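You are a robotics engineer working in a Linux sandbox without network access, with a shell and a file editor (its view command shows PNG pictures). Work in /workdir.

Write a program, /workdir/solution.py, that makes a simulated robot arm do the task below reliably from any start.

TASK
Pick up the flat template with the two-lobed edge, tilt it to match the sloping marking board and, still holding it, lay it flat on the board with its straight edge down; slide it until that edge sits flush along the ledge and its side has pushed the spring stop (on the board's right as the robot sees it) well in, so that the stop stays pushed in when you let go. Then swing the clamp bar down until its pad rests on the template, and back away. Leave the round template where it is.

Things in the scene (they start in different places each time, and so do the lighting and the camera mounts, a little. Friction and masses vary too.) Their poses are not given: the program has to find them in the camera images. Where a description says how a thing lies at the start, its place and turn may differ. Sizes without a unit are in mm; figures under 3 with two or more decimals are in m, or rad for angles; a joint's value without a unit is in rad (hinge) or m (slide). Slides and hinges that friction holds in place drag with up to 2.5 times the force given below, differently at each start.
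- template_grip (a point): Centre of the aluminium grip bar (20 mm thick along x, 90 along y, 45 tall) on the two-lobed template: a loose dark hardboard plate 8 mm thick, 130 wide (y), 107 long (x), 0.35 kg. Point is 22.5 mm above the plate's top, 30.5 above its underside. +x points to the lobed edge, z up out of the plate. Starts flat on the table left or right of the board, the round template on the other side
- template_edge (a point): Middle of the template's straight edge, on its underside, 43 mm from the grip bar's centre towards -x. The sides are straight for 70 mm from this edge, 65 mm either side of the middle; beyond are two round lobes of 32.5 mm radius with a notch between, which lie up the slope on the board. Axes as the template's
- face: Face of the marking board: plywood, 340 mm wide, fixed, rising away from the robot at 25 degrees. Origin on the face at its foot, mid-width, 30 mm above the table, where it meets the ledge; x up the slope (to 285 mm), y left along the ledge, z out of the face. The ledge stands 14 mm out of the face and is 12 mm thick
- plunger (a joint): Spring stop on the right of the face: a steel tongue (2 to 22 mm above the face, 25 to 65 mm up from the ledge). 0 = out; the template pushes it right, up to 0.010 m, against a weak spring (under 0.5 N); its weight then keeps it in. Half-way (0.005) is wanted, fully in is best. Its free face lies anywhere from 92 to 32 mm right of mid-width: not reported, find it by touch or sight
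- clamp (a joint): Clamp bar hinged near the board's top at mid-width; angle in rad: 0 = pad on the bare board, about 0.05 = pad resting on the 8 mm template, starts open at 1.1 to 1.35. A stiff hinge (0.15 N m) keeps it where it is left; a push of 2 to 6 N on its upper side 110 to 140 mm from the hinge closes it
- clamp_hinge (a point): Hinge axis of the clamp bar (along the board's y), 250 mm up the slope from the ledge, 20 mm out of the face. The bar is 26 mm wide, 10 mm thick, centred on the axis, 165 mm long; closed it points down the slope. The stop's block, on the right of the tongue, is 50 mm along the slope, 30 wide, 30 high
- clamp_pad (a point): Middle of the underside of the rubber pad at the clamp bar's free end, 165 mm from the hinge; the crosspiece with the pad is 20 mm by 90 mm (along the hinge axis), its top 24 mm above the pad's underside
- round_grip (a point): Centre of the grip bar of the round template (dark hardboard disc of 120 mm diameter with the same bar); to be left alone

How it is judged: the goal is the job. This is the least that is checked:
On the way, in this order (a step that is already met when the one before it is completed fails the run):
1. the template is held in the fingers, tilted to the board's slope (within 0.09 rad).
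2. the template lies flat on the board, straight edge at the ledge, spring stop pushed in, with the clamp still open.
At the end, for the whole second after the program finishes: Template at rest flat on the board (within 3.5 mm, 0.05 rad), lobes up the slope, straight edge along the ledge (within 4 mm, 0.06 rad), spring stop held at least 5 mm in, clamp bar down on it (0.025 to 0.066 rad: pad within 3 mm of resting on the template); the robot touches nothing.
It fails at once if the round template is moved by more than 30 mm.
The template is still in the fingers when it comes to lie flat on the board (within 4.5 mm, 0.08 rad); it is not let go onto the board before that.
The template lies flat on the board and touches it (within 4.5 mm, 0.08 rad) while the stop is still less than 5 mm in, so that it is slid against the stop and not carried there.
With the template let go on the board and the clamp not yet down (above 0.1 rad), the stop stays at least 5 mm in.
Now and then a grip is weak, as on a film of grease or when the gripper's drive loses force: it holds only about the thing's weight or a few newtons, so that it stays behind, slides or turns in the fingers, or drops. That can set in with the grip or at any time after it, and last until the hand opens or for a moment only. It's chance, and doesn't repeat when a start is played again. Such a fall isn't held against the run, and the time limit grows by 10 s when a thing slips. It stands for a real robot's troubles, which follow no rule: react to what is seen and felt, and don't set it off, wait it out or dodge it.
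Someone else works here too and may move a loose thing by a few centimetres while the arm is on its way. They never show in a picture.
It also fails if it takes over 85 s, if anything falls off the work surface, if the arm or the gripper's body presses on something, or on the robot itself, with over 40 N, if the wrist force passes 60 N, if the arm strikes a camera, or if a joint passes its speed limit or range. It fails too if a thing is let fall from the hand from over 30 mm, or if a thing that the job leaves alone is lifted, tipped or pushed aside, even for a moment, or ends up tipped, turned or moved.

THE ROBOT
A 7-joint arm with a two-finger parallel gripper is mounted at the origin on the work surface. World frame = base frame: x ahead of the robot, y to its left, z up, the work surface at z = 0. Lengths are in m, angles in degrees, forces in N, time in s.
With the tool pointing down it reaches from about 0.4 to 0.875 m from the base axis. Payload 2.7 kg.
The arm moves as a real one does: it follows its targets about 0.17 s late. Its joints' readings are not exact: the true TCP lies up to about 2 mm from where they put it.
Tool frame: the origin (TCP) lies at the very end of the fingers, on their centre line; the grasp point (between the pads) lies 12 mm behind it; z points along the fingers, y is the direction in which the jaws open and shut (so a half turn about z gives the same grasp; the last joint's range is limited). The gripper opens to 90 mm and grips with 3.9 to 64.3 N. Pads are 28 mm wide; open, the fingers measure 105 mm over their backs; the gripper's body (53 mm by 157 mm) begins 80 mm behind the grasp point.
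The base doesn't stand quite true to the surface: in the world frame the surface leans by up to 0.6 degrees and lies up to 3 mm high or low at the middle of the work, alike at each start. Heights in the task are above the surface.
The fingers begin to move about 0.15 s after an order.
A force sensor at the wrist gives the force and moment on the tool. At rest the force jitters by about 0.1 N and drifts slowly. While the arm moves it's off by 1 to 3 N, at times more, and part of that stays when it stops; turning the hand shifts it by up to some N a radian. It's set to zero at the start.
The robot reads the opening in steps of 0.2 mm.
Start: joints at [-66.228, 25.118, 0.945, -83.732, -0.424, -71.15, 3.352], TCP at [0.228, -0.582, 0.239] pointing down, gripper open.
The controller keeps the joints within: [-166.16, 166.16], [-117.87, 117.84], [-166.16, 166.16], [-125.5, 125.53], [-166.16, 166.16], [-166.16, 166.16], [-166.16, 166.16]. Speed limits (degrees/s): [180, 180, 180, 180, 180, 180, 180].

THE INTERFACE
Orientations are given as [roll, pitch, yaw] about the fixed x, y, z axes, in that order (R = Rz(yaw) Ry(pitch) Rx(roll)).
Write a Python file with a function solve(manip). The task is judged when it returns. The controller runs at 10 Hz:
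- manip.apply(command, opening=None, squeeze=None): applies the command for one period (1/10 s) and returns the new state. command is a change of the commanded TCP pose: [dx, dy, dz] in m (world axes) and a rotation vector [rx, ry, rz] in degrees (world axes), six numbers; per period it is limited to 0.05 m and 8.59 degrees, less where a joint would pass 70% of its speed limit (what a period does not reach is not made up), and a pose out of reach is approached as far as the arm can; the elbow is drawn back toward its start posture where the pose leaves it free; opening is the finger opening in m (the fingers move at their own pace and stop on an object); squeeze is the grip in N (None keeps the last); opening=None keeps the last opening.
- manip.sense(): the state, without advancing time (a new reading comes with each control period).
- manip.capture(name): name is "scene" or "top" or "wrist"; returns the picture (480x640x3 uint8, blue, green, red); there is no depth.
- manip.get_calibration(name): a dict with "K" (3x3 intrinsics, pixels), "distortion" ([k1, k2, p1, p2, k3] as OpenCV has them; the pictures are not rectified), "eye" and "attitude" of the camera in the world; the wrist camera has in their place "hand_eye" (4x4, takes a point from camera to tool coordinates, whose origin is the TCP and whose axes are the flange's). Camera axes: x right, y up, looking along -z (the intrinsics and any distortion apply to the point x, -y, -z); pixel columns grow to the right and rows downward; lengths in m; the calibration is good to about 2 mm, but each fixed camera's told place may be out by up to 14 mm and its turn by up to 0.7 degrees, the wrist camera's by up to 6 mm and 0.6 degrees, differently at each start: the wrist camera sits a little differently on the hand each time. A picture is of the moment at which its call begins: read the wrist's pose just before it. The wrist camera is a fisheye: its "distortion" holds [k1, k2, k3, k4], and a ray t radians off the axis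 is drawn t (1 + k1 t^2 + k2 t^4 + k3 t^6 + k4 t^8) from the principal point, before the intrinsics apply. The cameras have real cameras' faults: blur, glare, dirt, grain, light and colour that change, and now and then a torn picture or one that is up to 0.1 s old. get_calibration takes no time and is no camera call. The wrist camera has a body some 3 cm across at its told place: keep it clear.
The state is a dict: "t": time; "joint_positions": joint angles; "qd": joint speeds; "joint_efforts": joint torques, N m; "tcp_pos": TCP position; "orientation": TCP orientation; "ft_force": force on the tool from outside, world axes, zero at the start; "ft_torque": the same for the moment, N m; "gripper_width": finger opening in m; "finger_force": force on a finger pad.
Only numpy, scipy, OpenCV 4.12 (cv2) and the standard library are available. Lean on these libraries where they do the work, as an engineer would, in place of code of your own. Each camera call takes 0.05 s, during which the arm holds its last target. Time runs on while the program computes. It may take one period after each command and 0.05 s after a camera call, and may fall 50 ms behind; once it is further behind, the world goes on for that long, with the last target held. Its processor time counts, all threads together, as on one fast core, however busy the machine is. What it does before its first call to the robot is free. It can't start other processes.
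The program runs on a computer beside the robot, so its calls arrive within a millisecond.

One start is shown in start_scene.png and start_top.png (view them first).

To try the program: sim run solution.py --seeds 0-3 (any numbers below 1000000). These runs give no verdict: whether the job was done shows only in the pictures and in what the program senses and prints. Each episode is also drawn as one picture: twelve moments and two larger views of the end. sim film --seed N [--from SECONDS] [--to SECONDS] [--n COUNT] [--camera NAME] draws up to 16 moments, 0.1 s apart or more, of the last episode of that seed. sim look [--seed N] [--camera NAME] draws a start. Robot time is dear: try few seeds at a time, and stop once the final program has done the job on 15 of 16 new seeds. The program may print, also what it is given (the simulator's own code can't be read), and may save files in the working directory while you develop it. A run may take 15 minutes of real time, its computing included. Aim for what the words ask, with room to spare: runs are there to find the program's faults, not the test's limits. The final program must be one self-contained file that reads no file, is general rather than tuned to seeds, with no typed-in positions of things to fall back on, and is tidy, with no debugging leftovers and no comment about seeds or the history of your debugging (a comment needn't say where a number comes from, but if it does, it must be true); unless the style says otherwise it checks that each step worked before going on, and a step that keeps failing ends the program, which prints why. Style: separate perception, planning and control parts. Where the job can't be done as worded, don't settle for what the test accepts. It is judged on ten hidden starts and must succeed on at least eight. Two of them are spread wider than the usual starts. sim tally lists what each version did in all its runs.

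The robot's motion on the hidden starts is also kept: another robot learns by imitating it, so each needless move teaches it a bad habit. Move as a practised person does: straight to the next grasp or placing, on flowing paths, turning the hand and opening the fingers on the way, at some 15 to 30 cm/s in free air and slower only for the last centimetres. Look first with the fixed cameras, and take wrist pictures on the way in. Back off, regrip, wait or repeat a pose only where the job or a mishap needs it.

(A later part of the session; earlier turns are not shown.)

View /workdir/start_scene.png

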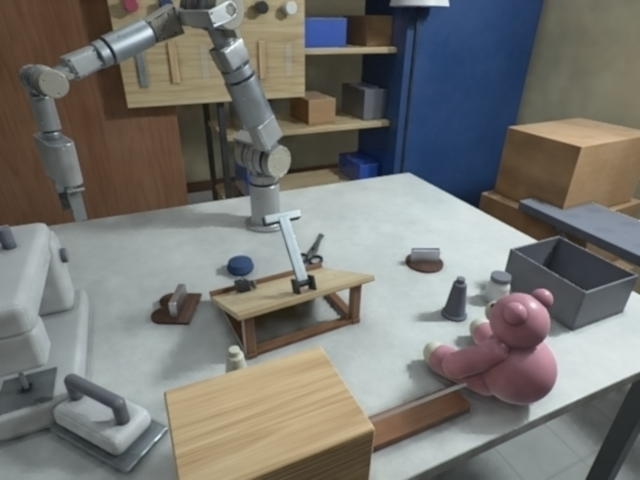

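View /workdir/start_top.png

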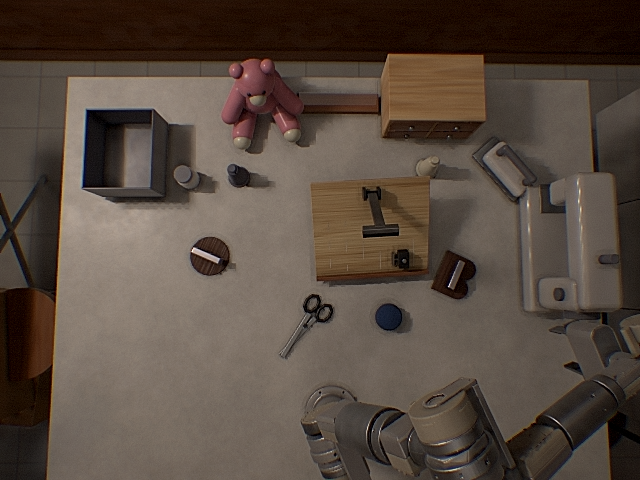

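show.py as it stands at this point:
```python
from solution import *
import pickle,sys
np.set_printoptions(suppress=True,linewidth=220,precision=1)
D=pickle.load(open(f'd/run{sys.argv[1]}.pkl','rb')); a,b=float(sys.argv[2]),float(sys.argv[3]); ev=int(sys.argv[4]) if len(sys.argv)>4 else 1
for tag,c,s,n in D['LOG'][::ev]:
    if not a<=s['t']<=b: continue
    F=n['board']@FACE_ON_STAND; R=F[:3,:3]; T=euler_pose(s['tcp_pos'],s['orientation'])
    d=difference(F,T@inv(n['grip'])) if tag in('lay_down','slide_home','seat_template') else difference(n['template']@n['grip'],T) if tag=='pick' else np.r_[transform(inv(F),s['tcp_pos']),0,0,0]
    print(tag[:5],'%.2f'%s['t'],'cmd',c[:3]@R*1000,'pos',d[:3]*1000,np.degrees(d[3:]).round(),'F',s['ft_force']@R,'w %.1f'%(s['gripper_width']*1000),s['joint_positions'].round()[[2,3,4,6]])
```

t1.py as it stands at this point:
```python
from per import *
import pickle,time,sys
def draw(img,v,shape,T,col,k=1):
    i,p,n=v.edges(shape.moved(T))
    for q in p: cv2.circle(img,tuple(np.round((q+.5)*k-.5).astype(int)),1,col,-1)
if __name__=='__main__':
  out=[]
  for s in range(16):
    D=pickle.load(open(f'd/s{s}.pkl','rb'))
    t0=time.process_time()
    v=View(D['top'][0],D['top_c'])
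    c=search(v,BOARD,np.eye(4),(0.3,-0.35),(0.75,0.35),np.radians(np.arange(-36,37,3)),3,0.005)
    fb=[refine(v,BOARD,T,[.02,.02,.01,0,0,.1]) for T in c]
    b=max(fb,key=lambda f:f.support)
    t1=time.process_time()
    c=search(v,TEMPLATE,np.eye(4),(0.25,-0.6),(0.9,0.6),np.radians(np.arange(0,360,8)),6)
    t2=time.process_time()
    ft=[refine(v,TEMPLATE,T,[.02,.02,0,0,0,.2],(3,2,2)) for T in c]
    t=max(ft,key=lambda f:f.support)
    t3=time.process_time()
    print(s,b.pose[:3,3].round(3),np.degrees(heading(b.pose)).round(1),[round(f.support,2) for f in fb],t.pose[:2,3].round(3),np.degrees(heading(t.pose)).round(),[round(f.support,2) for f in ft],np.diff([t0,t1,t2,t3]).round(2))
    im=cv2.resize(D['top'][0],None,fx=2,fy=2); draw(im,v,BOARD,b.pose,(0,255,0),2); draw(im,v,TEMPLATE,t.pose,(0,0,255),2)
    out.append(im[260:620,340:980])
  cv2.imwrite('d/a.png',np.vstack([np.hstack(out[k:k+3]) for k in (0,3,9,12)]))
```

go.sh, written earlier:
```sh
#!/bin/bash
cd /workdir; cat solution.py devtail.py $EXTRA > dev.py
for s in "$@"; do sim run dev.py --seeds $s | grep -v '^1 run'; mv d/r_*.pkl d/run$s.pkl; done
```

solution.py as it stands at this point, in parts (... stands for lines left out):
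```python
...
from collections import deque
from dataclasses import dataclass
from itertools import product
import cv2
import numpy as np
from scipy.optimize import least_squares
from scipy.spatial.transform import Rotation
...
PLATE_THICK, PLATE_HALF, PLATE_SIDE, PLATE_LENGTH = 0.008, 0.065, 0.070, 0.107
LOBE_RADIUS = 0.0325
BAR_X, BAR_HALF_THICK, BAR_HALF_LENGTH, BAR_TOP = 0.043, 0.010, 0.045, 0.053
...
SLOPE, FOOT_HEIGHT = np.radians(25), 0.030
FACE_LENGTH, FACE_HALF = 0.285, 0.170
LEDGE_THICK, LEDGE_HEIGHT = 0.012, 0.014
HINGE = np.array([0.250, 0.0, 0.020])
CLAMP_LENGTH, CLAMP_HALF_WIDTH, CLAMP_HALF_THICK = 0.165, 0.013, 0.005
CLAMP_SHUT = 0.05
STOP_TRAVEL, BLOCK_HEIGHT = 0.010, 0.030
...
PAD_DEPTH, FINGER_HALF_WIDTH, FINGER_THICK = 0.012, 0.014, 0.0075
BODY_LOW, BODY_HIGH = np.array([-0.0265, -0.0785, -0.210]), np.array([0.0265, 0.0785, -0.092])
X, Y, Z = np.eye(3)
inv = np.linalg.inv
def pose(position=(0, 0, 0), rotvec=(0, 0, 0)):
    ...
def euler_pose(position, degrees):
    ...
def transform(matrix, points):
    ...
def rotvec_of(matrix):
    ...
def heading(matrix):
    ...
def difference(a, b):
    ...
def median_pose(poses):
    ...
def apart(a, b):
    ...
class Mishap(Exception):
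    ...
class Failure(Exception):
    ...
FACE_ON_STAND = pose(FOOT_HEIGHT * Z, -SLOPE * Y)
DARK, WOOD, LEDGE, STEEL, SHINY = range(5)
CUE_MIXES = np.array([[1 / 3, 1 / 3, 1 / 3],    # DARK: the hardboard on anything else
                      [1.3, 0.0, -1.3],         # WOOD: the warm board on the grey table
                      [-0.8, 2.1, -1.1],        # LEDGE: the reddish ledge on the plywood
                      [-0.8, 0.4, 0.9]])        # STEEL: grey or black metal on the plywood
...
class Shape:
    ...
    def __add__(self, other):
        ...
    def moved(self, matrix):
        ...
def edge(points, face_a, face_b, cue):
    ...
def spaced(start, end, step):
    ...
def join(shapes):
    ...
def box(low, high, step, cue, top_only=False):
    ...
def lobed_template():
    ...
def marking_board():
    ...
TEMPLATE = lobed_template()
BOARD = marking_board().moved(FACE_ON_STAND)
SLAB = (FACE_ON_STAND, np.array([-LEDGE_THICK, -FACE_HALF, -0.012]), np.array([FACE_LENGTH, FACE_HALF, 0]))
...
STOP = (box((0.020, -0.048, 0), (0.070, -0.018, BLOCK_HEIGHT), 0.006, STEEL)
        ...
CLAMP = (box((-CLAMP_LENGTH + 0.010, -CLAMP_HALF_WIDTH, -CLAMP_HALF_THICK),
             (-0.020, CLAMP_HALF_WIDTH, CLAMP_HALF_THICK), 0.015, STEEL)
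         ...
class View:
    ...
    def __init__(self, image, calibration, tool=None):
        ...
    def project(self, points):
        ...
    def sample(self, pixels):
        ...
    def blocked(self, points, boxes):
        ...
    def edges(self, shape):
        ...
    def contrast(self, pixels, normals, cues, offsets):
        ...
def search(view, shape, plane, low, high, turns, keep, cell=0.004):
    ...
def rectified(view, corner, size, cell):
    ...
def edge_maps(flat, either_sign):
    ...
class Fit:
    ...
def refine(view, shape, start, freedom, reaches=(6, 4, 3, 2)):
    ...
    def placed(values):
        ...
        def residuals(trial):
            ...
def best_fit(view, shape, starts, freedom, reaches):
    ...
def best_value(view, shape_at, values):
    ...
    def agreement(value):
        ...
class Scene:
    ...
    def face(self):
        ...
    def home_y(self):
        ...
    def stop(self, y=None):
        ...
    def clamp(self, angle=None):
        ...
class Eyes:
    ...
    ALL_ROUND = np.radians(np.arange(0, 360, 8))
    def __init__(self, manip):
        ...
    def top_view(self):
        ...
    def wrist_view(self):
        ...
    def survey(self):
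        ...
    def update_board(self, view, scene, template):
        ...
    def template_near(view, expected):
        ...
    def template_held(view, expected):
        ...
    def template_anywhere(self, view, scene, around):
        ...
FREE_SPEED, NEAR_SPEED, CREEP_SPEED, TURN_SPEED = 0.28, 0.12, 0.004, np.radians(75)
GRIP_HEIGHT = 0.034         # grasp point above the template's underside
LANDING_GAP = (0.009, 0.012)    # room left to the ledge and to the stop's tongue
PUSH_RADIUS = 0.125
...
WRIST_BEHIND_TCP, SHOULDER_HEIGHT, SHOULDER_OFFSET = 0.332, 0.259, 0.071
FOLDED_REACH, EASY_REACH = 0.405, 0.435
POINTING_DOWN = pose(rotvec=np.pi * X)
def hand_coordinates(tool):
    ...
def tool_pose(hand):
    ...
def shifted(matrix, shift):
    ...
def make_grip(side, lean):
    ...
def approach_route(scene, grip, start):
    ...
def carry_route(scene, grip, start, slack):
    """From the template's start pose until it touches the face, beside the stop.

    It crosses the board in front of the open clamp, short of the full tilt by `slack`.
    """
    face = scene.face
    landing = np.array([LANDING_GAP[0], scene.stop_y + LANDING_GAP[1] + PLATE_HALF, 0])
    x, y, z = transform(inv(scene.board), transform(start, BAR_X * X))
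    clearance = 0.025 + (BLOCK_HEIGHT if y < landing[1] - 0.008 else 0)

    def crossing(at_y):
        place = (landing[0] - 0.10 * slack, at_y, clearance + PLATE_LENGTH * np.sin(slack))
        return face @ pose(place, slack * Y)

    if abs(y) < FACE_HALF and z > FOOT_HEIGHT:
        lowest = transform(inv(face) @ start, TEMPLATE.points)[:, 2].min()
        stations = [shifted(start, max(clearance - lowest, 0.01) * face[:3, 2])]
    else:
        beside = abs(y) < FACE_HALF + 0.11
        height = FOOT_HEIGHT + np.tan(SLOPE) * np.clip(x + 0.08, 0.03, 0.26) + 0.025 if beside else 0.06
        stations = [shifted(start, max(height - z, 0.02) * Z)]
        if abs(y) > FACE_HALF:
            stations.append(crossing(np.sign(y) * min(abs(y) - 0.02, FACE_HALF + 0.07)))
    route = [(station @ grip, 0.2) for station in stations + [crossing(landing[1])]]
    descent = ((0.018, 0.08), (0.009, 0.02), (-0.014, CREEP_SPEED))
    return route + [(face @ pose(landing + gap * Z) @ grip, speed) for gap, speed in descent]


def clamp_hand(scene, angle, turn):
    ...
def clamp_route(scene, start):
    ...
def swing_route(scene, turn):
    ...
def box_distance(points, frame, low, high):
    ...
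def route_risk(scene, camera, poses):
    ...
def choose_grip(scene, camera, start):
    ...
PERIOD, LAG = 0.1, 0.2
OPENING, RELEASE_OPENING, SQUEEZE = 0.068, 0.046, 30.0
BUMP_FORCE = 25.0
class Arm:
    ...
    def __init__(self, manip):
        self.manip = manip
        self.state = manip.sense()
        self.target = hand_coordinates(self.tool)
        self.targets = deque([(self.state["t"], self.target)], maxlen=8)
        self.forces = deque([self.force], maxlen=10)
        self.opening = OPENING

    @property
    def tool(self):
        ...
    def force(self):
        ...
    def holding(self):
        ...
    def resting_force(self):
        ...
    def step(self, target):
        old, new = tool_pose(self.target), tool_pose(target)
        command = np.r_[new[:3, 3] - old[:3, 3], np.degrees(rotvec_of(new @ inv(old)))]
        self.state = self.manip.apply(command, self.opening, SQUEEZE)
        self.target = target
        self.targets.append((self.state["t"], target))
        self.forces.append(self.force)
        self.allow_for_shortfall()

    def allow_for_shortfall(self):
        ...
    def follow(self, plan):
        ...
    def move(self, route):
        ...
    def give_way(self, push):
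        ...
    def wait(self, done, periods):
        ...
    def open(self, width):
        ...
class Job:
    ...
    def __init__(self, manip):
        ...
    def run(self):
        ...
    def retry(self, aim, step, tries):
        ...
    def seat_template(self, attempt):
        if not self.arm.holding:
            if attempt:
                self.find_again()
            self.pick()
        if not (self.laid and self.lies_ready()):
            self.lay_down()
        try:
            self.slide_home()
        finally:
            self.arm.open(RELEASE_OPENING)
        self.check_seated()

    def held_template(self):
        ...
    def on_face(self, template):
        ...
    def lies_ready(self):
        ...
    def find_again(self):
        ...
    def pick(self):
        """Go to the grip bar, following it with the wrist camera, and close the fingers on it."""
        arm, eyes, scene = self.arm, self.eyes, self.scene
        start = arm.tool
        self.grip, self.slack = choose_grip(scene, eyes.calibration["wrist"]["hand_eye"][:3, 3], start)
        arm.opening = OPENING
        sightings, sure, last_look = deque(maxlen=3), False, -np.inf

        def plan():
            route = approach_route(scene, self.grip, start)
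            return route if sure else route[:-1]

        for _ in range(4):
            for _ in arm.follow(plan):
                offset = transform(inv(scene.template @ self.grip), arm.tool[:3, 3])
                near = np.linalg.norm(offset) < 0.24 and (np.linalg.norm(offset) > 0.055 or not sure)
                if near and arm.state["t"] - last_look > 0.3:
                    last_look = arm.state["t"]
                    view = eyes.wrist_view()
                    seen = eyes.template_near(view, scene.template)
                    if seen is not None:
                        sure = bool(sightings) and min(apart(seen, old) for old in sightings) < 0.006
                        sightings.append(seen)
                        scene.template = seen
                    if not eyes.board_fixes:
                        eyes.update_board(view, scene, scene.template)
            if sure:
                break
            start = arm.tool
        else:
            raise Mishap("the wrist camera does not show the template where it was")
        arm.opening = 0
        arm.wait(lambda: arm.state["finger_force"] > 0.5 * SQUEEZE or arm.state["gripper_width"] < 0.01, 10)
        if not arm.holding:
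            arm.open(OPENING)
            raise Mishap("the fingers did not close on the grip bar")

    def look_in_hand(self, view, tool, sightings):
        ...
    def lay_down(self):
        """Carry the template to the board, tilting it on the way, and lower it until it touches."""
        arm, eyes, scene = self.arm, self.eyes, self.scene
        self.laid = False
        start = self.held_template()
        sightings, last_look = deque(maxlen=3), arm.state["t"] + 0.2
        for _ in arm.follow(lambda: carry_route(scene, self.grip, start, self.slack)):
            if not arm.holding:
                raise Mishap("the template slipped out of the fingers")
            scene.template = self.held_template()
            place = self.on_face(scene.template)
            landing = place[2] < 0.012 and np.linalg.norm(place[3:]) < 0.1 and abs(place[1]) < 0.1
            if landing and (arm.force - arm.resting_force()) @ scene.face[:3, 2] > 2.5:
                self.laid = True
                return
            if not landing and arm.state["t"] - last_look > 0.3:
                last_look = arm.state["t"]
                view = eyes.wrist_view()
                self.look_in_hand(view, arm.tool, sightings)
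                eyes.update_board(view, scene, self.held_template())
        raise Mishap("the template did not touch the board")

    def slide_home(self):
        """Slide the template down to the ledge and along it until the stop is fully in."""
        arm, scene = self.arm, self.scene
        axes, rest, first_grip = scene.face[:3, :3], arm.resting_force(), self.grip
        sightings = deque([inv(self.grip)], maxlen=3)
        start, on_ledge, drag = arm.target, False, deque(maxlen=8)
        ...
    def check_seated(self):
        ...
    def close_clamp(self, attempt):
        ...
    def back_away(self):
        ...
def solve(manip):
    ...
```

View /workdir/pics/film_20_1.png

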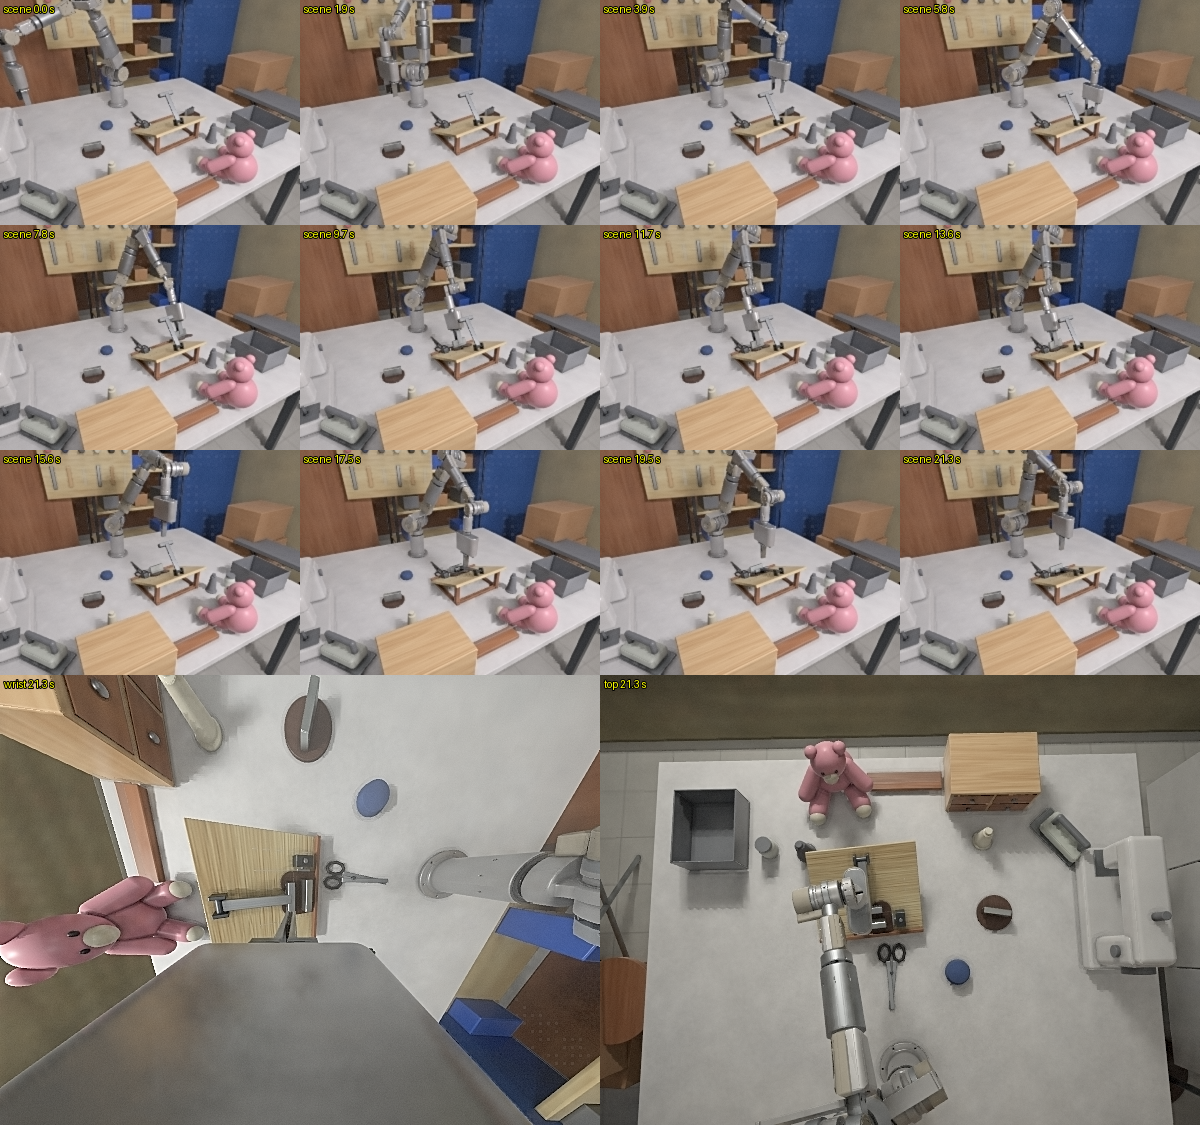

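```bash
cd /workdir; python3 - <<'E'
s=open('solution.py').read()
s=s.replace("self.manip.apply(command, self.opening, SQUEEZE)","self.manip.apply(command, self.opening, self.squeeze)")
s=s.replace("        self.opening = OPENING\n\n","        self.opening, self.squeeze = OPENING, SQUEEZE\n\n")
s=s.replace("""        arm.opening = OPENING
        sightings""","""        arm.opening, arm.squeeze = OPENING, SQUEEZE
        sightings""")
s=s.replace("""            if landing and (arm""","""            if landing:
                arm.squeeze = 12
            if landing and (arm""")
s=s.replace("(0.018, 0.08), (0.009, 0.02)","(0.020, 0.08), (0.011, 0.02)").replace("place[2] < 0.012","place[2] < 0.014")
open('solution.py','w').write(s)
E
./go.sh 0 2 6 9 11 15; for s in 0 6; do python3 show.py $s 0 99 | grep -B4 -A1 ^slide; echo; done
```

```text
seed 0: ran (21.32 s, 0.27 s of it while the program computed)
  peaks (forces smoothed over 0.04 s; joint_speed as a share of its limit): {'wrist_N': 22.76, 'joint_speed': 0.48}
  printed:
    0.1
seed 0 drawn, picture: /workdir/pics/film_21_0.png
seed 2: ran (21.9 s, 0.25 s of it while the program computed)
  peaks (forces smoothed over 0.04 s; joint_speed as a share of its limit): {'wrist_N': 23.15, 'joint_speed': 0.51}; upsets: ['template was moved 19 mm at 1.6 s']
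  printed:
    0.15000000000000002
seed 2 drawn, picture: /workdir/pics/film_22_2.png
seed 6: ran (28.7 s, 1.05 s of it while the program computed)
  peaks (forces smoothed over 0.04 s; joint_speed as a share of its limit): {'wrist_N': 14.76, 'joint_speed': 0.46}
  printed:
    12.6 s: the template slid in the fingers
    13.8 s: the wrist camera does not show the template where it was
    17.4 s: the fingers did not close on the grip bar
    0.35000000000000003
seed 6 drawn, picture: /workdir/pics/film_23_6.png
seed 9: ran (23.54 s, 0.24 s of it while the program computed)
  peaks (forces smoothed over 0.04 s; joint_speed as a share of its limit): {'wrist_N': 22.86, 'joint_speed': 0.53}; upsets: ['template was moved 22 mm at 1.9 s']
  printed:
    0.05
seed 9 drawn, picture: /workdir/pics/film_24_9.png
seed 11: ran (23.9 s, 0.25 s of it while the program computed)
  peaks (forces smoothed over 0.04 s; joint_speed as a share of its limit): {'wrist_N': 23.51, 'joint_speed': 0.5}
  printed:
    0.1
seed 11 drawn, picture: /workdir/pics/film_25_11.png
seed 15: ran (21.51 s, 0.31 s of it while the program computed)
  peaks (forces smoothed over 0.04 s; joint_speed as a share of its limit): {'wrist_N': 22.87, 'joint_speed': 0.5}
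  printed:
    1.35
seed 15 drawn, picture: /workdir/pics/film_26_15.png
lay_d 10.37 cmd [ 0.  -0.  -0.4] pos [ 9.5 41.6  6.8] [ 0. -0. -0.] F [-5.  -9.9 -3.7] w 19.9 [ -24. -121.   15.  -83.]
lay_d 10.47 cmd [ 0.  -0.  -0.4] pos [ 9.5 41.6  6.4] [ 0. -0.  0.] F [-4.8 -9.5 -3.8] w 19.9 [ -24. -121.   15.  -83.]
lay_d 10.57 cmd [ 0.  -0.  -0.4] pos [ 9.5 41.6  6. ] [ 0. -0. -0.] F [-5.  -9.7 -3.7] w 19.9 [ -24. -121.   15.  -83.]
lay_d 10.67 cmd [ 0.  -0.  -0.4] pos [ 9.5 41.7  5.7] [ 0. -0.  0.] F [-5.2 -9.1 -0.2] w 19.9 [ -24. -121.   15.  -83.]
slide 10.77 cmd [-1.8 -2.5 -0. ] pos [ 9.6 41.9  5.3] [ 0. -0.  0.] F [-6.  -8.8  0. ] w 19.9 [ -24. -121.   15.  -83.]
slide 10.87 cmd [-1.4 -2.5 -0. ] pos [10.5 41.3  4.9] [ 0. -0.  0.] F [-6.1 -8.8  0.1] w 19.9 [ -24. -121.   15.  -83.]
slide 10.97 cmd [-1.2 -2.5 -0. ] pos [11.4 39.9  4.1] [ 0. -0.  0.] F [-4.1 -7.8 -0.3] w 19.9 [ -23. -121.   15.  -84.]
slide 11.07 cmd [-0.9 -2.5 -0. ] pos [ 8.4 36.5  3.1] [ 0. -0.  0.] F [-4.2 -8.6 -1. ] w 19.9 [ -23. -122.   15.  -84.]
slide 11.17 cmd [-0.7 -2.4 -0. ] pos [ 5.6 33.2  3. ] [-0.  0.  0.] F [-5.1 -8.3  0.1] w 20.0 [ -23. -122.   15.  -84.]
slide 11.32 cmd [-0.7 -1.8 -0. ] pos [ 2.6 28.7  2.9] [-1.  0. -0.] F [-5.7 -9.9 -3.9] w 19.9 [ -23. -123.   16.  -85.]
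slide 11.42 cmd [-0.7 -1.4 -0.1] pos [ 2.5 27.3  3.3] [-1.  0. -0.] F [-5.3 -9.7 -4.3] w 19.9 [ -23. -123.   16.  -85.]
slide 11.52 cmd [-0.7 -1.1 -0.1] pos [ 2.4 26.1  3.6] [-1.  0. -0.] F [-5.2 -9.3 -4.2] w 19.9 [ -22. -123.   16.  -85.]
slide 11.62 cmd [-0.7 -0.9 -0.1] pos [ 1.9 25.   3.8] [-1.  0. -0.] F [-5.1 -9.3 -3.8] w 19.9 [ -22. -123.   16.  -86.]
slide 11.72 cmd [-0.7 -0.7 -0.1] pos [ 1.2 24.   3.8] [-1.  0. -0.] F [-4.8 -9.4 -3.9] w 19.9 [ -22. -123.   16.  -86.]
slide 11.87 cmd [-0.7 -0.7 -0.1] pos [ 0.1 22.3  4.5] [-2. -0. -0.] F [-5.1 -9.3 -4. ] w 19.9 [ -22. -123.   16.  -86.]
slide 11.97 cmd [-0.7 -0.7 -0.1] pos [-0.3 21.8  4.5] [-2. -0.  0.] F [-4.7 -9.1 -4.3] w 19.9 [ -22. -123.   16.  -86.]
slide 12.07 cmd [-0.7 -0.7 -0.1] pos [-1.  21.1  4.4] [-2. -0.  0.] F [-4.7 -9.3 -4.3] w 19.9 [ -22. -123.   16.  -87.]
slide 12.17 cmd [-0.7 -0.7 -0.1] pos [-1.5 20.4  4.3] [-2. -0.  0.] F [-4.2 -9.  -4.2] w 19.9 [ -22. -124.   17.  -87.]
slide 12.27 cmd [-0.7 -0.7 -0.1] pos [-1.5 19.9  4.3] [-2. -0.  0.] F [-3.7 -8.7 -4. ] w 19.9 [ -22. -124.   17.  -87.]
slide 12.42 cmd [-0.7 -0.7 -0.1] pos [-2.  19.1  5.7] [-2. -0.  0.] F [-2.2 -7.8 -3.8] w 20.0 [ -22. -124.   17.  -87.]
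slide 12.52 cmd [-0.7 -0.7 -0.1] pos [-2.  19.   5.6] [-2. -0.  0.] F [-0.6 -6.8 -3.6] w 20.0 [ -22. -124.   17.  -88.]
slide 12.62 cmd [ 0.  -0.7 -0.1] pos [-2.1 18.7  5.6] [-2. -0.  0.] F [ 0.7 -5.7 -3.2] w 20.0 [ -22. -124.   17.  -88.]
slide 12.72 cmd [ 0.1 -0.7 -0.1] pos [-2.1 18.5  5.6] [-2. -0.  0.] F [ 0.6 -4.9 -3.1] w 20.0 [ -22. -124.   17.  -88.]
slide 12.82 cmd [ 0.1 -0.7 -0.1] pos [-2.1 18.3  5.6] [-2. -0.  0.] F [ 0.6 -4.  -2.9] w 20.0 [ -22. -124.   17.  -88.]
slide 12.97 cmd [ 0.1 -0.7 -0.1] pos [-2.1 18.   5.5] [-2. -0.  0.] F [ 0.7 -3.1 -2.5] w 20.0 [ -22. -124.   18.  -88.]
slide 13.07 cmd [ 0.1 -0.7 -0.1] pos [-2.1 17.8  5.4] [-2. -0.  0.] F [ 0.5 -2.2 -2.6] w 20.0 [ -21. -124.   18.  -88.]
slide 13.17 cmd [ 0.1 -0.7 -0.1] pos [-2.1 17.5  5.4] [-2. -0.  0.] F [ 0.3 -1.4 -2.4] w 20.0 [ -21. -124.   18.  -89.]
slide 13.27 cmd [ 0.1 -0.7 -0.1] pos [-2.1 17.3  5.3] [-2. -0.  0.] F [-0.2 -0.5 -2.5] w 20.0 [ -21. -124.   18.  -89.]
slide 13.37 cmd [ 0.  -0.7 -0.1] pos [-2.1 17.   5.3] [-2. -0.  0.] F [-0.3  0.1 -2.5] w 19.9 [ -21. -124.   18.  -89.]
slide 13.52 cmd [ 0.  -0.7 -0.1] pos [-2.  16.9  5.1] [-1. -0.  0.] F [-0.7  1.6 -1.9] w 19.9 [ -21. -124.   18.  -89.]
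seat_ 13.62 cmd [0. 0. 0.] pos [-2.  16.7  5.1] [-1. -0.  0.] F [-0.7  2.2 -2.1] w 19.9 [ -21. -124.   18.  -89.]

lay_d 10.31 cmd [-0.  -0.  -0.4] pos [ 9.9 24.2  9.4] [ 0. -0. -0.] F [-4.5 -5.1 -3.1] w 19.9 [ -37. -125.   43. -115.]
lay_d 10.41 cmd [-0.  -0.  -0.4] pos [ 9.8 24.2  9. ] [ 0. -0.  0.] F [-4.8 -5.  -3.1] w 19.9 [ -37. -125.   43. -115.]
lay_d 10.51 cmd [-0.  -0.  -0.4] pos [ 9.8 24.3  8.6] [ 0. -0.  0.] F [-4.6 -4.6 -2.6] w 19.9 [ -37. -125.   43. -115.]
lay_d 10.61 cmd [-0.  -0.  -0.4] pos [ 9.7 24.4  8.2] [0. 0. 0.] F [-5.4 -4.4  0.4] w 19.9 [ -37. -125.   43. -115.]
slide 10.71 cmd [-1.8 -2.5 -0. ] pos [ 9.6 24.5  7.9] [ 0. -0.  0.] F [-4.8 -5.4  0.3] w 19.9 [ -37. -125.   43. -115.]
slide 10.81 cmd [-1.5 -2.5 -0. ] pos [ 8.8 25.7  6.9] [ 1. -0.  0.] F [-4.4 -4.1 -0.5] w 19.9 [ -37. -125.   45. -117.]
slide 10.91 cmd [-1.2 -2.5 -0. ] pos [ 8.6 23.3  6.1] [ 1. -0.  0.] F [-4.  -4.   0.8] w 19.9 [ -38. -125.   47. -119.]
slide 11.01 cmd [-0.9 -2.5 -0. ] pos [ 7.6 19.7  6. ] [ 0. -0.  0.] F [-4.2 -3.5  0.8] w 19.9 [ -38. -125.   49. -121.]
slide 11.11 cmd [-0.8 -2.5 -0. ] pos [ 6.5 17.   6. ] [ 0. -0.  0.] F [-3.9 -3.2  3.1] w 19.9 [ -39. -125.   51. -123.]
slide 11.26 cmd [-0.7 -1.9  0. ] pos [ 5.3 12.8  5.9] [-0. -0.  0.] F [-4.1 -4.6 -1.9] w 19.9 [ -40. -125.   53. -126.]
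slide 11.36 cmd [-0.7 -1.5 -0.1] pos [ 3.9 10.5  6.3] [-0. -0.  0.] F [-4.5 -5.  -3.3] w 19.9 [ -41. -125.   54. -127.]
slide 11.46 cmd [-0.7 -1.2 -0.1] pos [2.5 8.5 6.6] [-0. -0.  0.] F [-4.5 -4.6 -2.8] w 19.9 [ -41. -125.   55. -128.]
slide 11.56 cmd [-0.7 -1.  -0.1] pos [1.8 7.2 6.8] [-0. -0.  0.] F [-4.3 -4.7 -3.2] w 19.9 [ -42. -125.   56. -130.]
slide 11.66 cmd [-0.7 -0.8 -0.1] pos [1.1 6.2 6.9] [-0.  0.  0.] F [-4.2 -5.  -3.5] w 19.9 [ -42. -125.   57. -131.]
slide 11.81 cmd [-0.7 -0.7 -0.1] pos [0.1 4.4 7.1] [-1.  0.  0.] F [-4.2 -4.8 -3.1] w 19.9 [ -43. -125.   58. -132.]
slide 11.91 cmd [-0.7 -0.7 -0.1] pos [-0.5  4.   7.1] [-1.  0.  0.] F [-4.3 -4.6 -3.3] w 19.9 [ -43. -125.   59. -133.]
slide 12.01 cmd [-0.7 -0.7 -0.1] pos [-0.7  3.3  7.1] [-1. -0.  0.] F [-2.1 -4.1 -3.1] w 19.9 [ -44. -125.   60. -134.]
slide 12.11 cmd [-0.7 -0.7 -0.1] pos [-1.   2.4  7. ] [-1. -0.  0.] F [ 0.2 -3.5 -3.2] w 20.0 [ -44. -125.   61. -135.]
slide 12.21 cmd [ 0.  -0.7 -0.1] pos [-1.3  1.6  7. ] [-1. -0.  0.] F [ 2.9 -2.5 -2.7] w 20.0 [ -45. -125.   62. -136.]
seat_ 12.36 cmd [0. 0. 0.] pos [-1.5  1.4 11.3] [-2. -0.  0.] F [ 5.6 -0.8 -1.9] w 20.0 [ -45. -125.   63. -137.]
--
pick 19.50 cmd [0. 0. 0.] pos [-0.2  0.9 -1.5] [-0.  0.  0.] F [-2.7 -4.7  0.6] w 43.3 [ -50. -124.   62. -136.]
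pick 19.60 cmd [0. 0. 0.] pos [-0.1  0.7 -1.2] [-0.  0. -0.] F [-2.5 -5.   0.8] w 31.2 [ -50. -124.   62. -136.]
pick 19.70 cmd [0. 0. 0.] pos [-0.1  0.  -1.1] [ 0.  0. -0.] F [-6.1 -3.6  8.4] w 20.0 [ -50. -124.   62. -136.]
lay_d 19.80 cmd [ 0. -0.  5.] pos [-1.9  1.7 13.1] [ 3.  1. -1.] F [-2.7 -3.   8.7] w 20.0 [ -50. -124.   62. -136.]
slide 19.90 cmd [-0.7 -0.7  0. ] pos [-2.1  3.2 13.5] [ 3.  1. -1.] F [-4.1 -3.7 -2.8] w 20.2 [ -50. -124.   62. -136.]
slide 20.00 cmd [-0.7 -0.7 -0.1] pos [-2.   2.2 14.9] [ 3.  1. -1.] F [-2.9 -3.8 -3. ] w 20.0 [ -50. -124.   62. -136.]
slide 20.10 cmd [-0.7 -0.7 -0.1] pos [-2.3  1.2 15.9] [ 3.  1. -1.] F [-0.7 -1.4 -4.2] w 20.0 [ -51. -124.   62. -136.]
slide 20.20 cmd [-0.7 -0.7 -0.1] pos [-2.5  0.5 16.4] [ 3.  1. -1.] F [ 1.1  0.6 -3.9] w 20.0 [ -51. -124.   62. -136.]
slide 20.30 cmd [-0.  -0.7 -0.1] pos [-2.5  0.3 16.4] [ 3.  1. -1.] F [ 1.6  0.6 -4. ] w 20.0 [ -51. -124.   62. -136.]
slide 20.45 cmd [ 0.  -0.7 -0.1] pos [-2.1  0.7 15. ] [ 1.  1. -0.] F [ 2.1 -0.1 -3.4] w 20.0 [ -51. -124.   62. -137.]
slide 20.55 cmd [ 0.  -0.7 -0.1] pos [-2.1  0.7 15. ] [ 1.  1. -0.] F [ 2.4 -1.6 -2.6] w 20.0 [ -51. -124.   63. -137.]
slide 20.65 cmd [ 0.1 -0.7 -0.1] pos [-2.1  0.5 14.9] [ 1.  1. -0.] F [ 2.2  1.3 -2. ] w 20.0 [ -51. -124.   63. -137.]
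slide 20.75 cmd [ 0.1 -0.7 -0.1] pos [-2.1  0.  14.9] [ 1.  1. -0.] F [ 2.6  2.7 -2.3] w 20.0 [ -51. -124.   63. -137.]
slide 20.85 cmd [ 0.1 -0.7 -0.1] pos [-2.1 -0.7 14.9] [ 1.  1. -0.] F [ 2.8  3.6 -1.9] w 20.0 [ -51. -124.   63. -137.]
slide 21.00 cmd [ 0.1 -0.7 -0.1] pos [-1.7 -1.5 13.9] [-1.  1. -0.] F [ 2.3  4.4 -1.6] w 20.0 [ -51. -124.   63. -138.]
slide 21.10 cmd [ 0.1 -0.7 -0.1] pos [-1.8 -2.1 13.9] [-1.  1. -0.] F [2.6 6.4 0.8] w 20.0 [ -51. -124.   63. -138.]
seat_ 21.20 cmd [0. 0. 0.] pos [-1.9 -2.4 13.9] [-0.  1. -0.] F [2.5 8.4 2.1] w 20.0 [ -51. -124.   63. -138.]
```

```bash
cd /workdir; cat > vis.py <<'E'
from solution import *
import pickle,sys
from t1 import draw
np.set_printoptions(suppress=True,linewidth=220,precision=1)
class M:
    def __init__(s,D): s.D=D
    def capture(s,n): return s.p[3]
    def sense(s): return s.p[2]
    def get_calibration(s,n): return s.D['cal'][n]
def load(k):
    D=pickle.load(open(f'd/run{k}.pkl','rb')); m=M(D); return D,m,Eyes(m)
def scene_of(n): return Scene(n['board'].copy(),n['template'].copy(),n['stop'],n['clamp'])
def bright(im):
    g=np.clip(np.log(.45)/np.log(max(im[:300].mean(),5)/255),0.4,1); return (255*(im/255)**g).astype(np.uint8)
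def tile(out,w=4):
    while len(out)%w: out.append(out[0]*0)
    cv2.imwrite('d/a.png',np.vstack([np.hstack(out[k:k+w]) for k in range(0,len(out),w)]))
if __name__=='__main__':
    out=[]
    for spec in sys.argv[1:]:
        k,ts=spec.split(':'); D,m,e=load(k); P=[p for p in D['PIC'] if p[1]=='wrist']
        for t in ts.split(','):
            p=m.p=min(P,key=lambda p:abs(p[2]['t']-float(t))); v=e.wrist_view()
            n=next((l[3] for l in D['LOG'] if l[2]['t']>p[2]['t']+.01),D['LOG'][-1][3]); sc=scene_of(n)
            T=euler_pose(p[2]['tcp_pos'],p[2]['orientation']); tp=T@inv(n['grip']) if p[0] in('lay_down','slide_home') else sc.template
            im=bright(p[3]); draw(im,v,BOARD,sc.board,(0,255,0)); draw(im,v,TEMPLATE,tp,(0,0,255)); draw(im,v,sc.stop()+sc.clamp(.05 if p[0]=='back_away' else None),np.eye(4),(255,255,0))
            im=im[:360,70:550].copy(); cv2.putText(im,f"{k} {p[0]} {p[2]['t']:.1f}",(5,350),0,.6,(0,255,255),2); out.append(im)
    tile(out)
E
python3 vis.py 6:4,8,9.5,12.3,12.7,14,17.5,30 15:4,8,10,30 0:3,7,10,12 11:9,10,12,30
```

View /workdir/d/a.png

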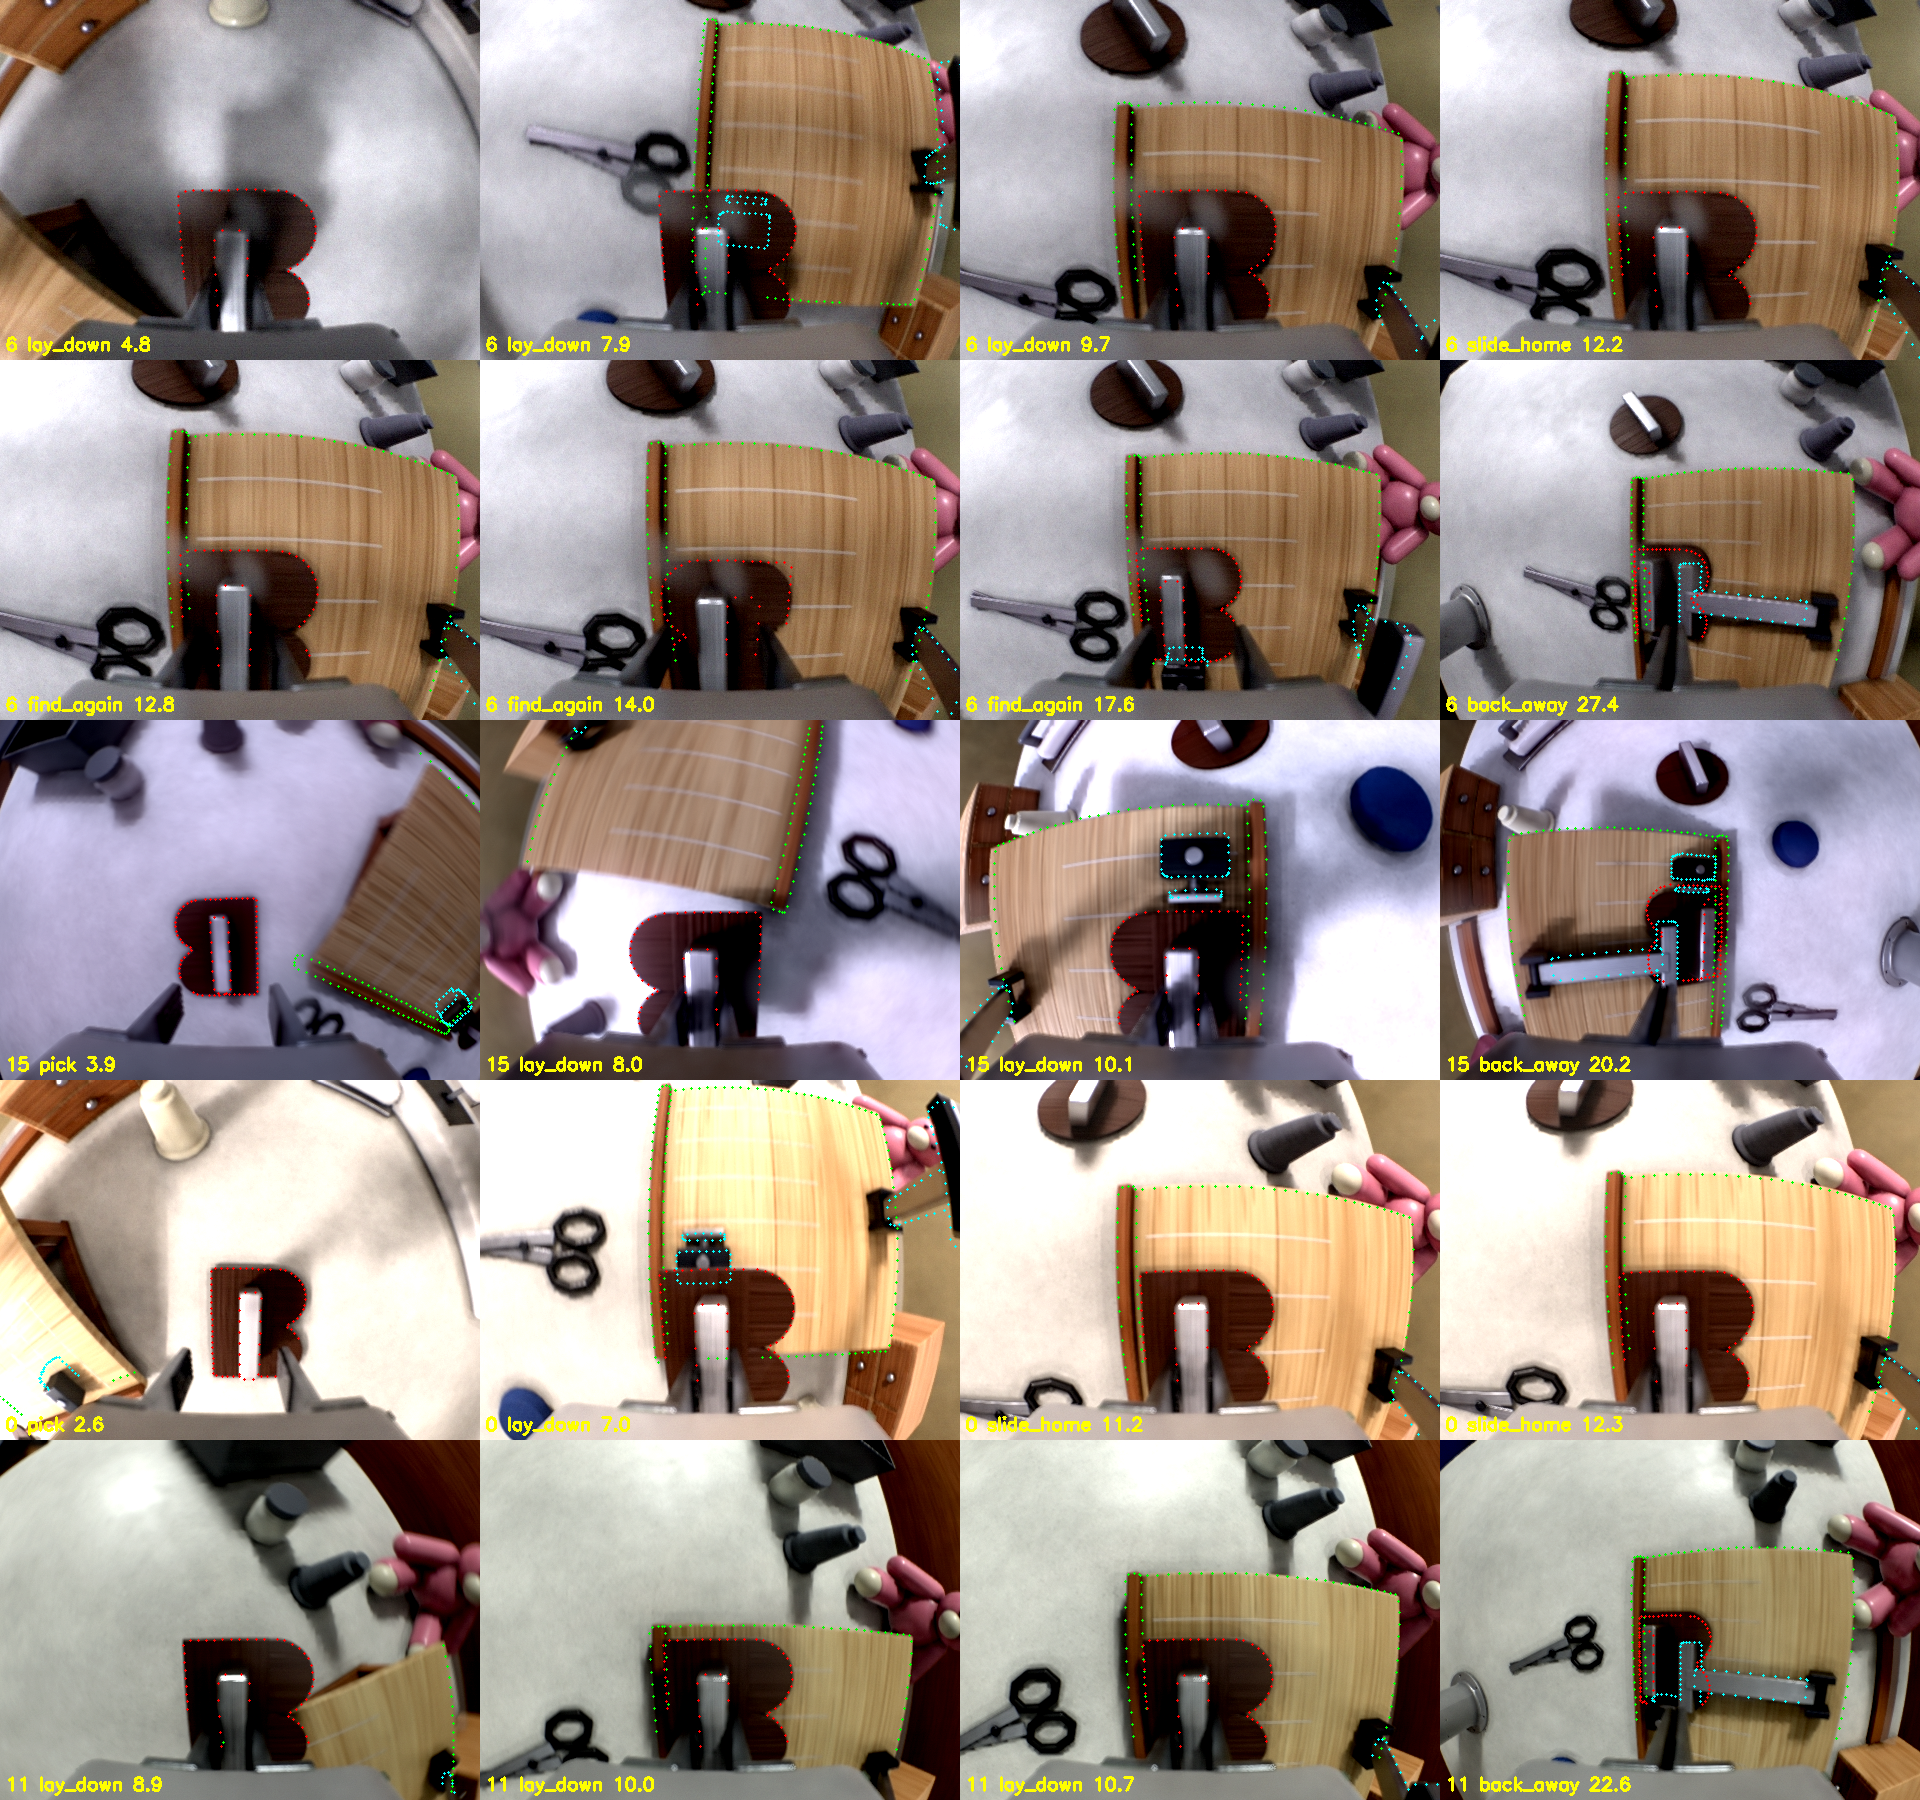

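```bash
cd /workdir; cat > an.py <<'E'
from vis import *
import solution as S
def contrast_lin(self,pixels,normals,cues,offsets):
    centres = pixels[:, None] + offsets[None, :, None] * normals[:, None]
    normal = normals[:, None]; tangent = 1.5 * normal[..., ::-1] * (1, -1)
    smp=lambda p:cv2.remap(self.lin,p.astype(np.float32),None,cv2.INTER_LINEAR,borderMode=cv2.BORDER_REPLICATE)
    a=sum(smp(centres+normal+k*tangent) for k in(-1,0,1)); b=sum(smp(centres-normal+k*tangent) for k in(-1,0,1))
    m=sum(smp(centres+j*normal) for j in(-4,-3,3,4))*.75
    m=(a+b).mean(1,keepdims=True)/2
    step=np.einsum('nok,nk->no',(a-b)/m,CUE_MIXES[cues%SHINY])
    strength = np.where(cues[:, None] == SHINY, np.abs(step), np.maximum(step, 0))
    return strength / (strength + 0.15)
orig=View.contrast
for k in sys.argv[1:]:
    D,m,e=load(k); L=D['LOG']
    g0=[l for l in L if l[0]=='pick'][0][3]['grip']
    sl=[l for l in L if l[0]=='slide_home']; l0=sl[0]; lz=sl[5]; lx=[l for l in L if l[0]=='seat_template'][0]
    Bref=l0[3]['board']; F=Bref@FACE_ON_STAND
    nom=lambda l:difference(F,euler_pose(l[2]['tcp_pos'],l[2]['orientation'])@inv(g0))
    print('== seed',k,'nominal template: first touch z %.1f, pressed z %.1f, ledge x %.1f, stop dy %.1f'%(nom(l0)[2]*1e3,nom(lz)[2]*1e3,nom(lx)[0]*1e3,(nom(lx)[1]-scene_of(l0[3]).home_y)*1e3),'roll %.1f'%np.degrees(nom(lz)[3]),'board',Bref[:2,3]*1e3,'clampz',transform(inv(F),[l for l in L if l[0]=='close_clamp'][-1][2]['tcp_pos'])*1e3)
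    for name,fn in(('log',orig),('lin',contrast_lin)):
        View.contrast=fn; H=[];B=[];B6=[]
        for p in D['PIC']:
            if p[0]!='lay_down' or p[2]['t']>l0[2]['t']: continue
            m.p=p; v=e.wrist_view(); v.lin=cv2.GaussianBlur(p[3].astype(np.float32),(0,0),.8)+12
            T=euler_pose(p[2]['tcp_pos'],p[2]['orientation']); sc=scene_of(l0[3])
            f=refine(v,TEMPLATE,T@inv(g0),(.005,.01,.01,.1,0,.01),(8,5,3,2)); f2=refine(v,TEMPLATE,T@inv(g0),(.005,.01,.01,0,0,.01),(8,5,3,2))
            H.append(np.r_[difference(T@inv(g0),f2.pose)[:3]*1e3,np.degrees(difference(T@inv(g0),f.pose)[3]),f2.support*10])
            v.hiding+=TEMPLATE.moved(f.pose).boxes+sc.clamp().boxes; sh=BOARD+sc.stop().moved(inv(sc.board))
            b=refine(v,sh,Bref,(.01,.01,.01,0,0,.02),(8,6,4,2,2)); B.append(np.r_[difference(F,b.pose@FACE_ON_STAND)[:3]*1e3,b.support*10])
        H=np.array(H);B=np.array(B)
        print(' ',name,'hand',np.median(H,0),'sd',H.std(0),'board',np.median(B[-3:],0),'sd',B[-4:].std(0),' pred z %.1f x %.1f'%tuple((np.median(B[-3:],0)[:3]-np.median(H,0)[:3])[[2,0]]))
E
OMP_NUM_THREADS=1 python3 an.py 1 0 2 6 9 11 15
```

```text
== seed 1 nominal template: first touch z 4.4, pressed z 3.5, ledge x -4.1, stop dy -2.6 roll 0.8 board [437.8 103.5] clampz [126.3  -0.5  36.3]
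  log hand [ 4.4  1.1  0.9 -1.1  6.8] sd [0.3 0.5 1.4 0.3 1. ] board [-0.1  0.3  2.3  6.3] sd [1.1 3.5 0.4 0.7]  pred z 1.4 x -4.5
  lin hand [ 4.2  0.8  3.4 -1.6  7. ] sd [0.4 0.4 1.4 0.1 1. ] board [0.2 0.2 3.  6.6] sd [1.  3.4 0.6 0.6]  pred z -0.4 x -4.0
== seed 0 nominal template: first touch z 2.5, pressed z 0.8, ledge x -2.1, stop dy -3.5 roll 2.0 board [504.9  51. ] clampz [126.5  -0.6  36.1]
  log hand [ 0.4  1.8  2.1 -1.7  9.2] sd [0.2 0.3 0.6 0.6 0.4] board [-2.   1.5 -5.2  7.7] sd [0.3 5.8 1.9 0.5]  pred z -7.3 x -2.3
  lin hand [ 0.6  2.9  4.2 -1.1  9.2] sd [0.2 0.3 0.6 1.  0.7] board [-3.   1.9 -4.2  8.5] sd [0.1 6.1 2.1 0.4]  pred z -8.4 x -3.6
== seed 2 nominal template: first touch z 0.3, pressed z -0.9, ledge x -0.0, stop dy -2.8 roll -0.8 board [ 427.2 -101.8] clampz [126.5  -1.1  35.6]
  log hand [-0.3  0.9 -0.5  1.3  9.6] sd [0.2 0.3 0.6 0.4 0.6] board [-1.  -2.2 -5.1  6.6] sd [0.2 1.1 1.  0.7]  pred z -4.6 x -0.7
  lin hand [-0.2  0.2  1.4 -0.7  9.5] sd [0.1 0.1 0.3 0.1 0.7] board [-0.8 -0.8 -3.1  7.3] sd [0.2 1.2 1.1 0.9]  pred z -4.4 x -0.6
== seed 6 nominal template: first touch z 1.5, pressed z -0.2, ledge x -2.2, stop dy -0.9 roll 1.2 board [449.1  54.2] clampz [126.4  -0.5  36. ]
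  log hand [ 0.8  1.6  5.3 -0.4  8.7] sd [0.3 0.2 2.5 1.  0.5] board [-0.2 -0.   0.6  8.8] sd [1.9 4.3 1.2 0.3]  pred z -4.7 x -0.9
  lin hand [0.9 2.1 7.3 0.1 8.7] sd [0.3 0.2 2.7 1.  0.5] board [-0.3  0.6  1.6  8.6] sd [1.9 4.4 1.6 0.3]  pred z -5.8 x -1.2
== seed 9 nominal template: first touch z -1.8, pressed z -2.7, ledge x 1.3, stop dy -4.4 roll -0.1 board [452.   10.5] clampz [126.3  -0.5  34.7]
  log hand [-1.8  1.7  1.9  0.2  9.6] sd [0.3 0.3 0.9 1.  0.4] board [-0.6 -3.3 -3.3  6.1] sd [0.3 2.1 2.5 0.6]  pred z -5.2 x 1.2
  lin hand [-1.8  0.8  4.5 -0.7  9.5] sd [0.4 0.1 1.2 0.2 0.3] board [-0.3 -0.8 -0.7  6.1] sd [0.2 0.7 2.3 1. ]  pred z -5.2 x 1.4
== seed 11 nominal template: first touch z 6.4, pressed z 5.6, ledge x -3.7, stop dy 1.2 roll 2.6 board [480.9  37.9] clampz [126.   -0.5  36.9]
  log hand [ 1.6 -6.5 -4.6 -2.2  8.6] sd [0.3 0.5 0.6 1.3 0.6] board [ 2.6 -1.2  5.9  7. ] sd [1.2 0.4 3.3 0.5]  pred z 10.5 x 0.9
  lin hand [ 1.5 -5.2 -2.5 -0.9  9. ] sd [0.1 0.3 0.7 0.6 0.6] board [-2.1  1.8 -2.2  7.9] sd [2.8 1.1 6.  0.4]  pred z 0.2 x -3.7
== seed 15 nominal template: first touch z 4.6, pressed z 3.3, ledge x -6.2, stop dy -1.8 roll -0.7 board [452.7 -41.1] clampz [126.1  -0.6  37.9]
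  log hand [ 6.2 -0.3  1.7  1.   9.5] sd [1.5 0.7 3.9 0.3 1.1] board [-0.3 -0.5 -1.1  6.6] sd [1.7 6.2 1.1 0.3]  pred z -2.8 x -6.5
  lin hand [ 5.8 -0.8  4.1 -0.7  9.1] sd [1.6 0.7 4.1 0.7 1. ] board [-0.1  1.2  0.7  6.9] sd [1.7 5.9 1.6 0.1]  pred z -3.4 x -5.9
```

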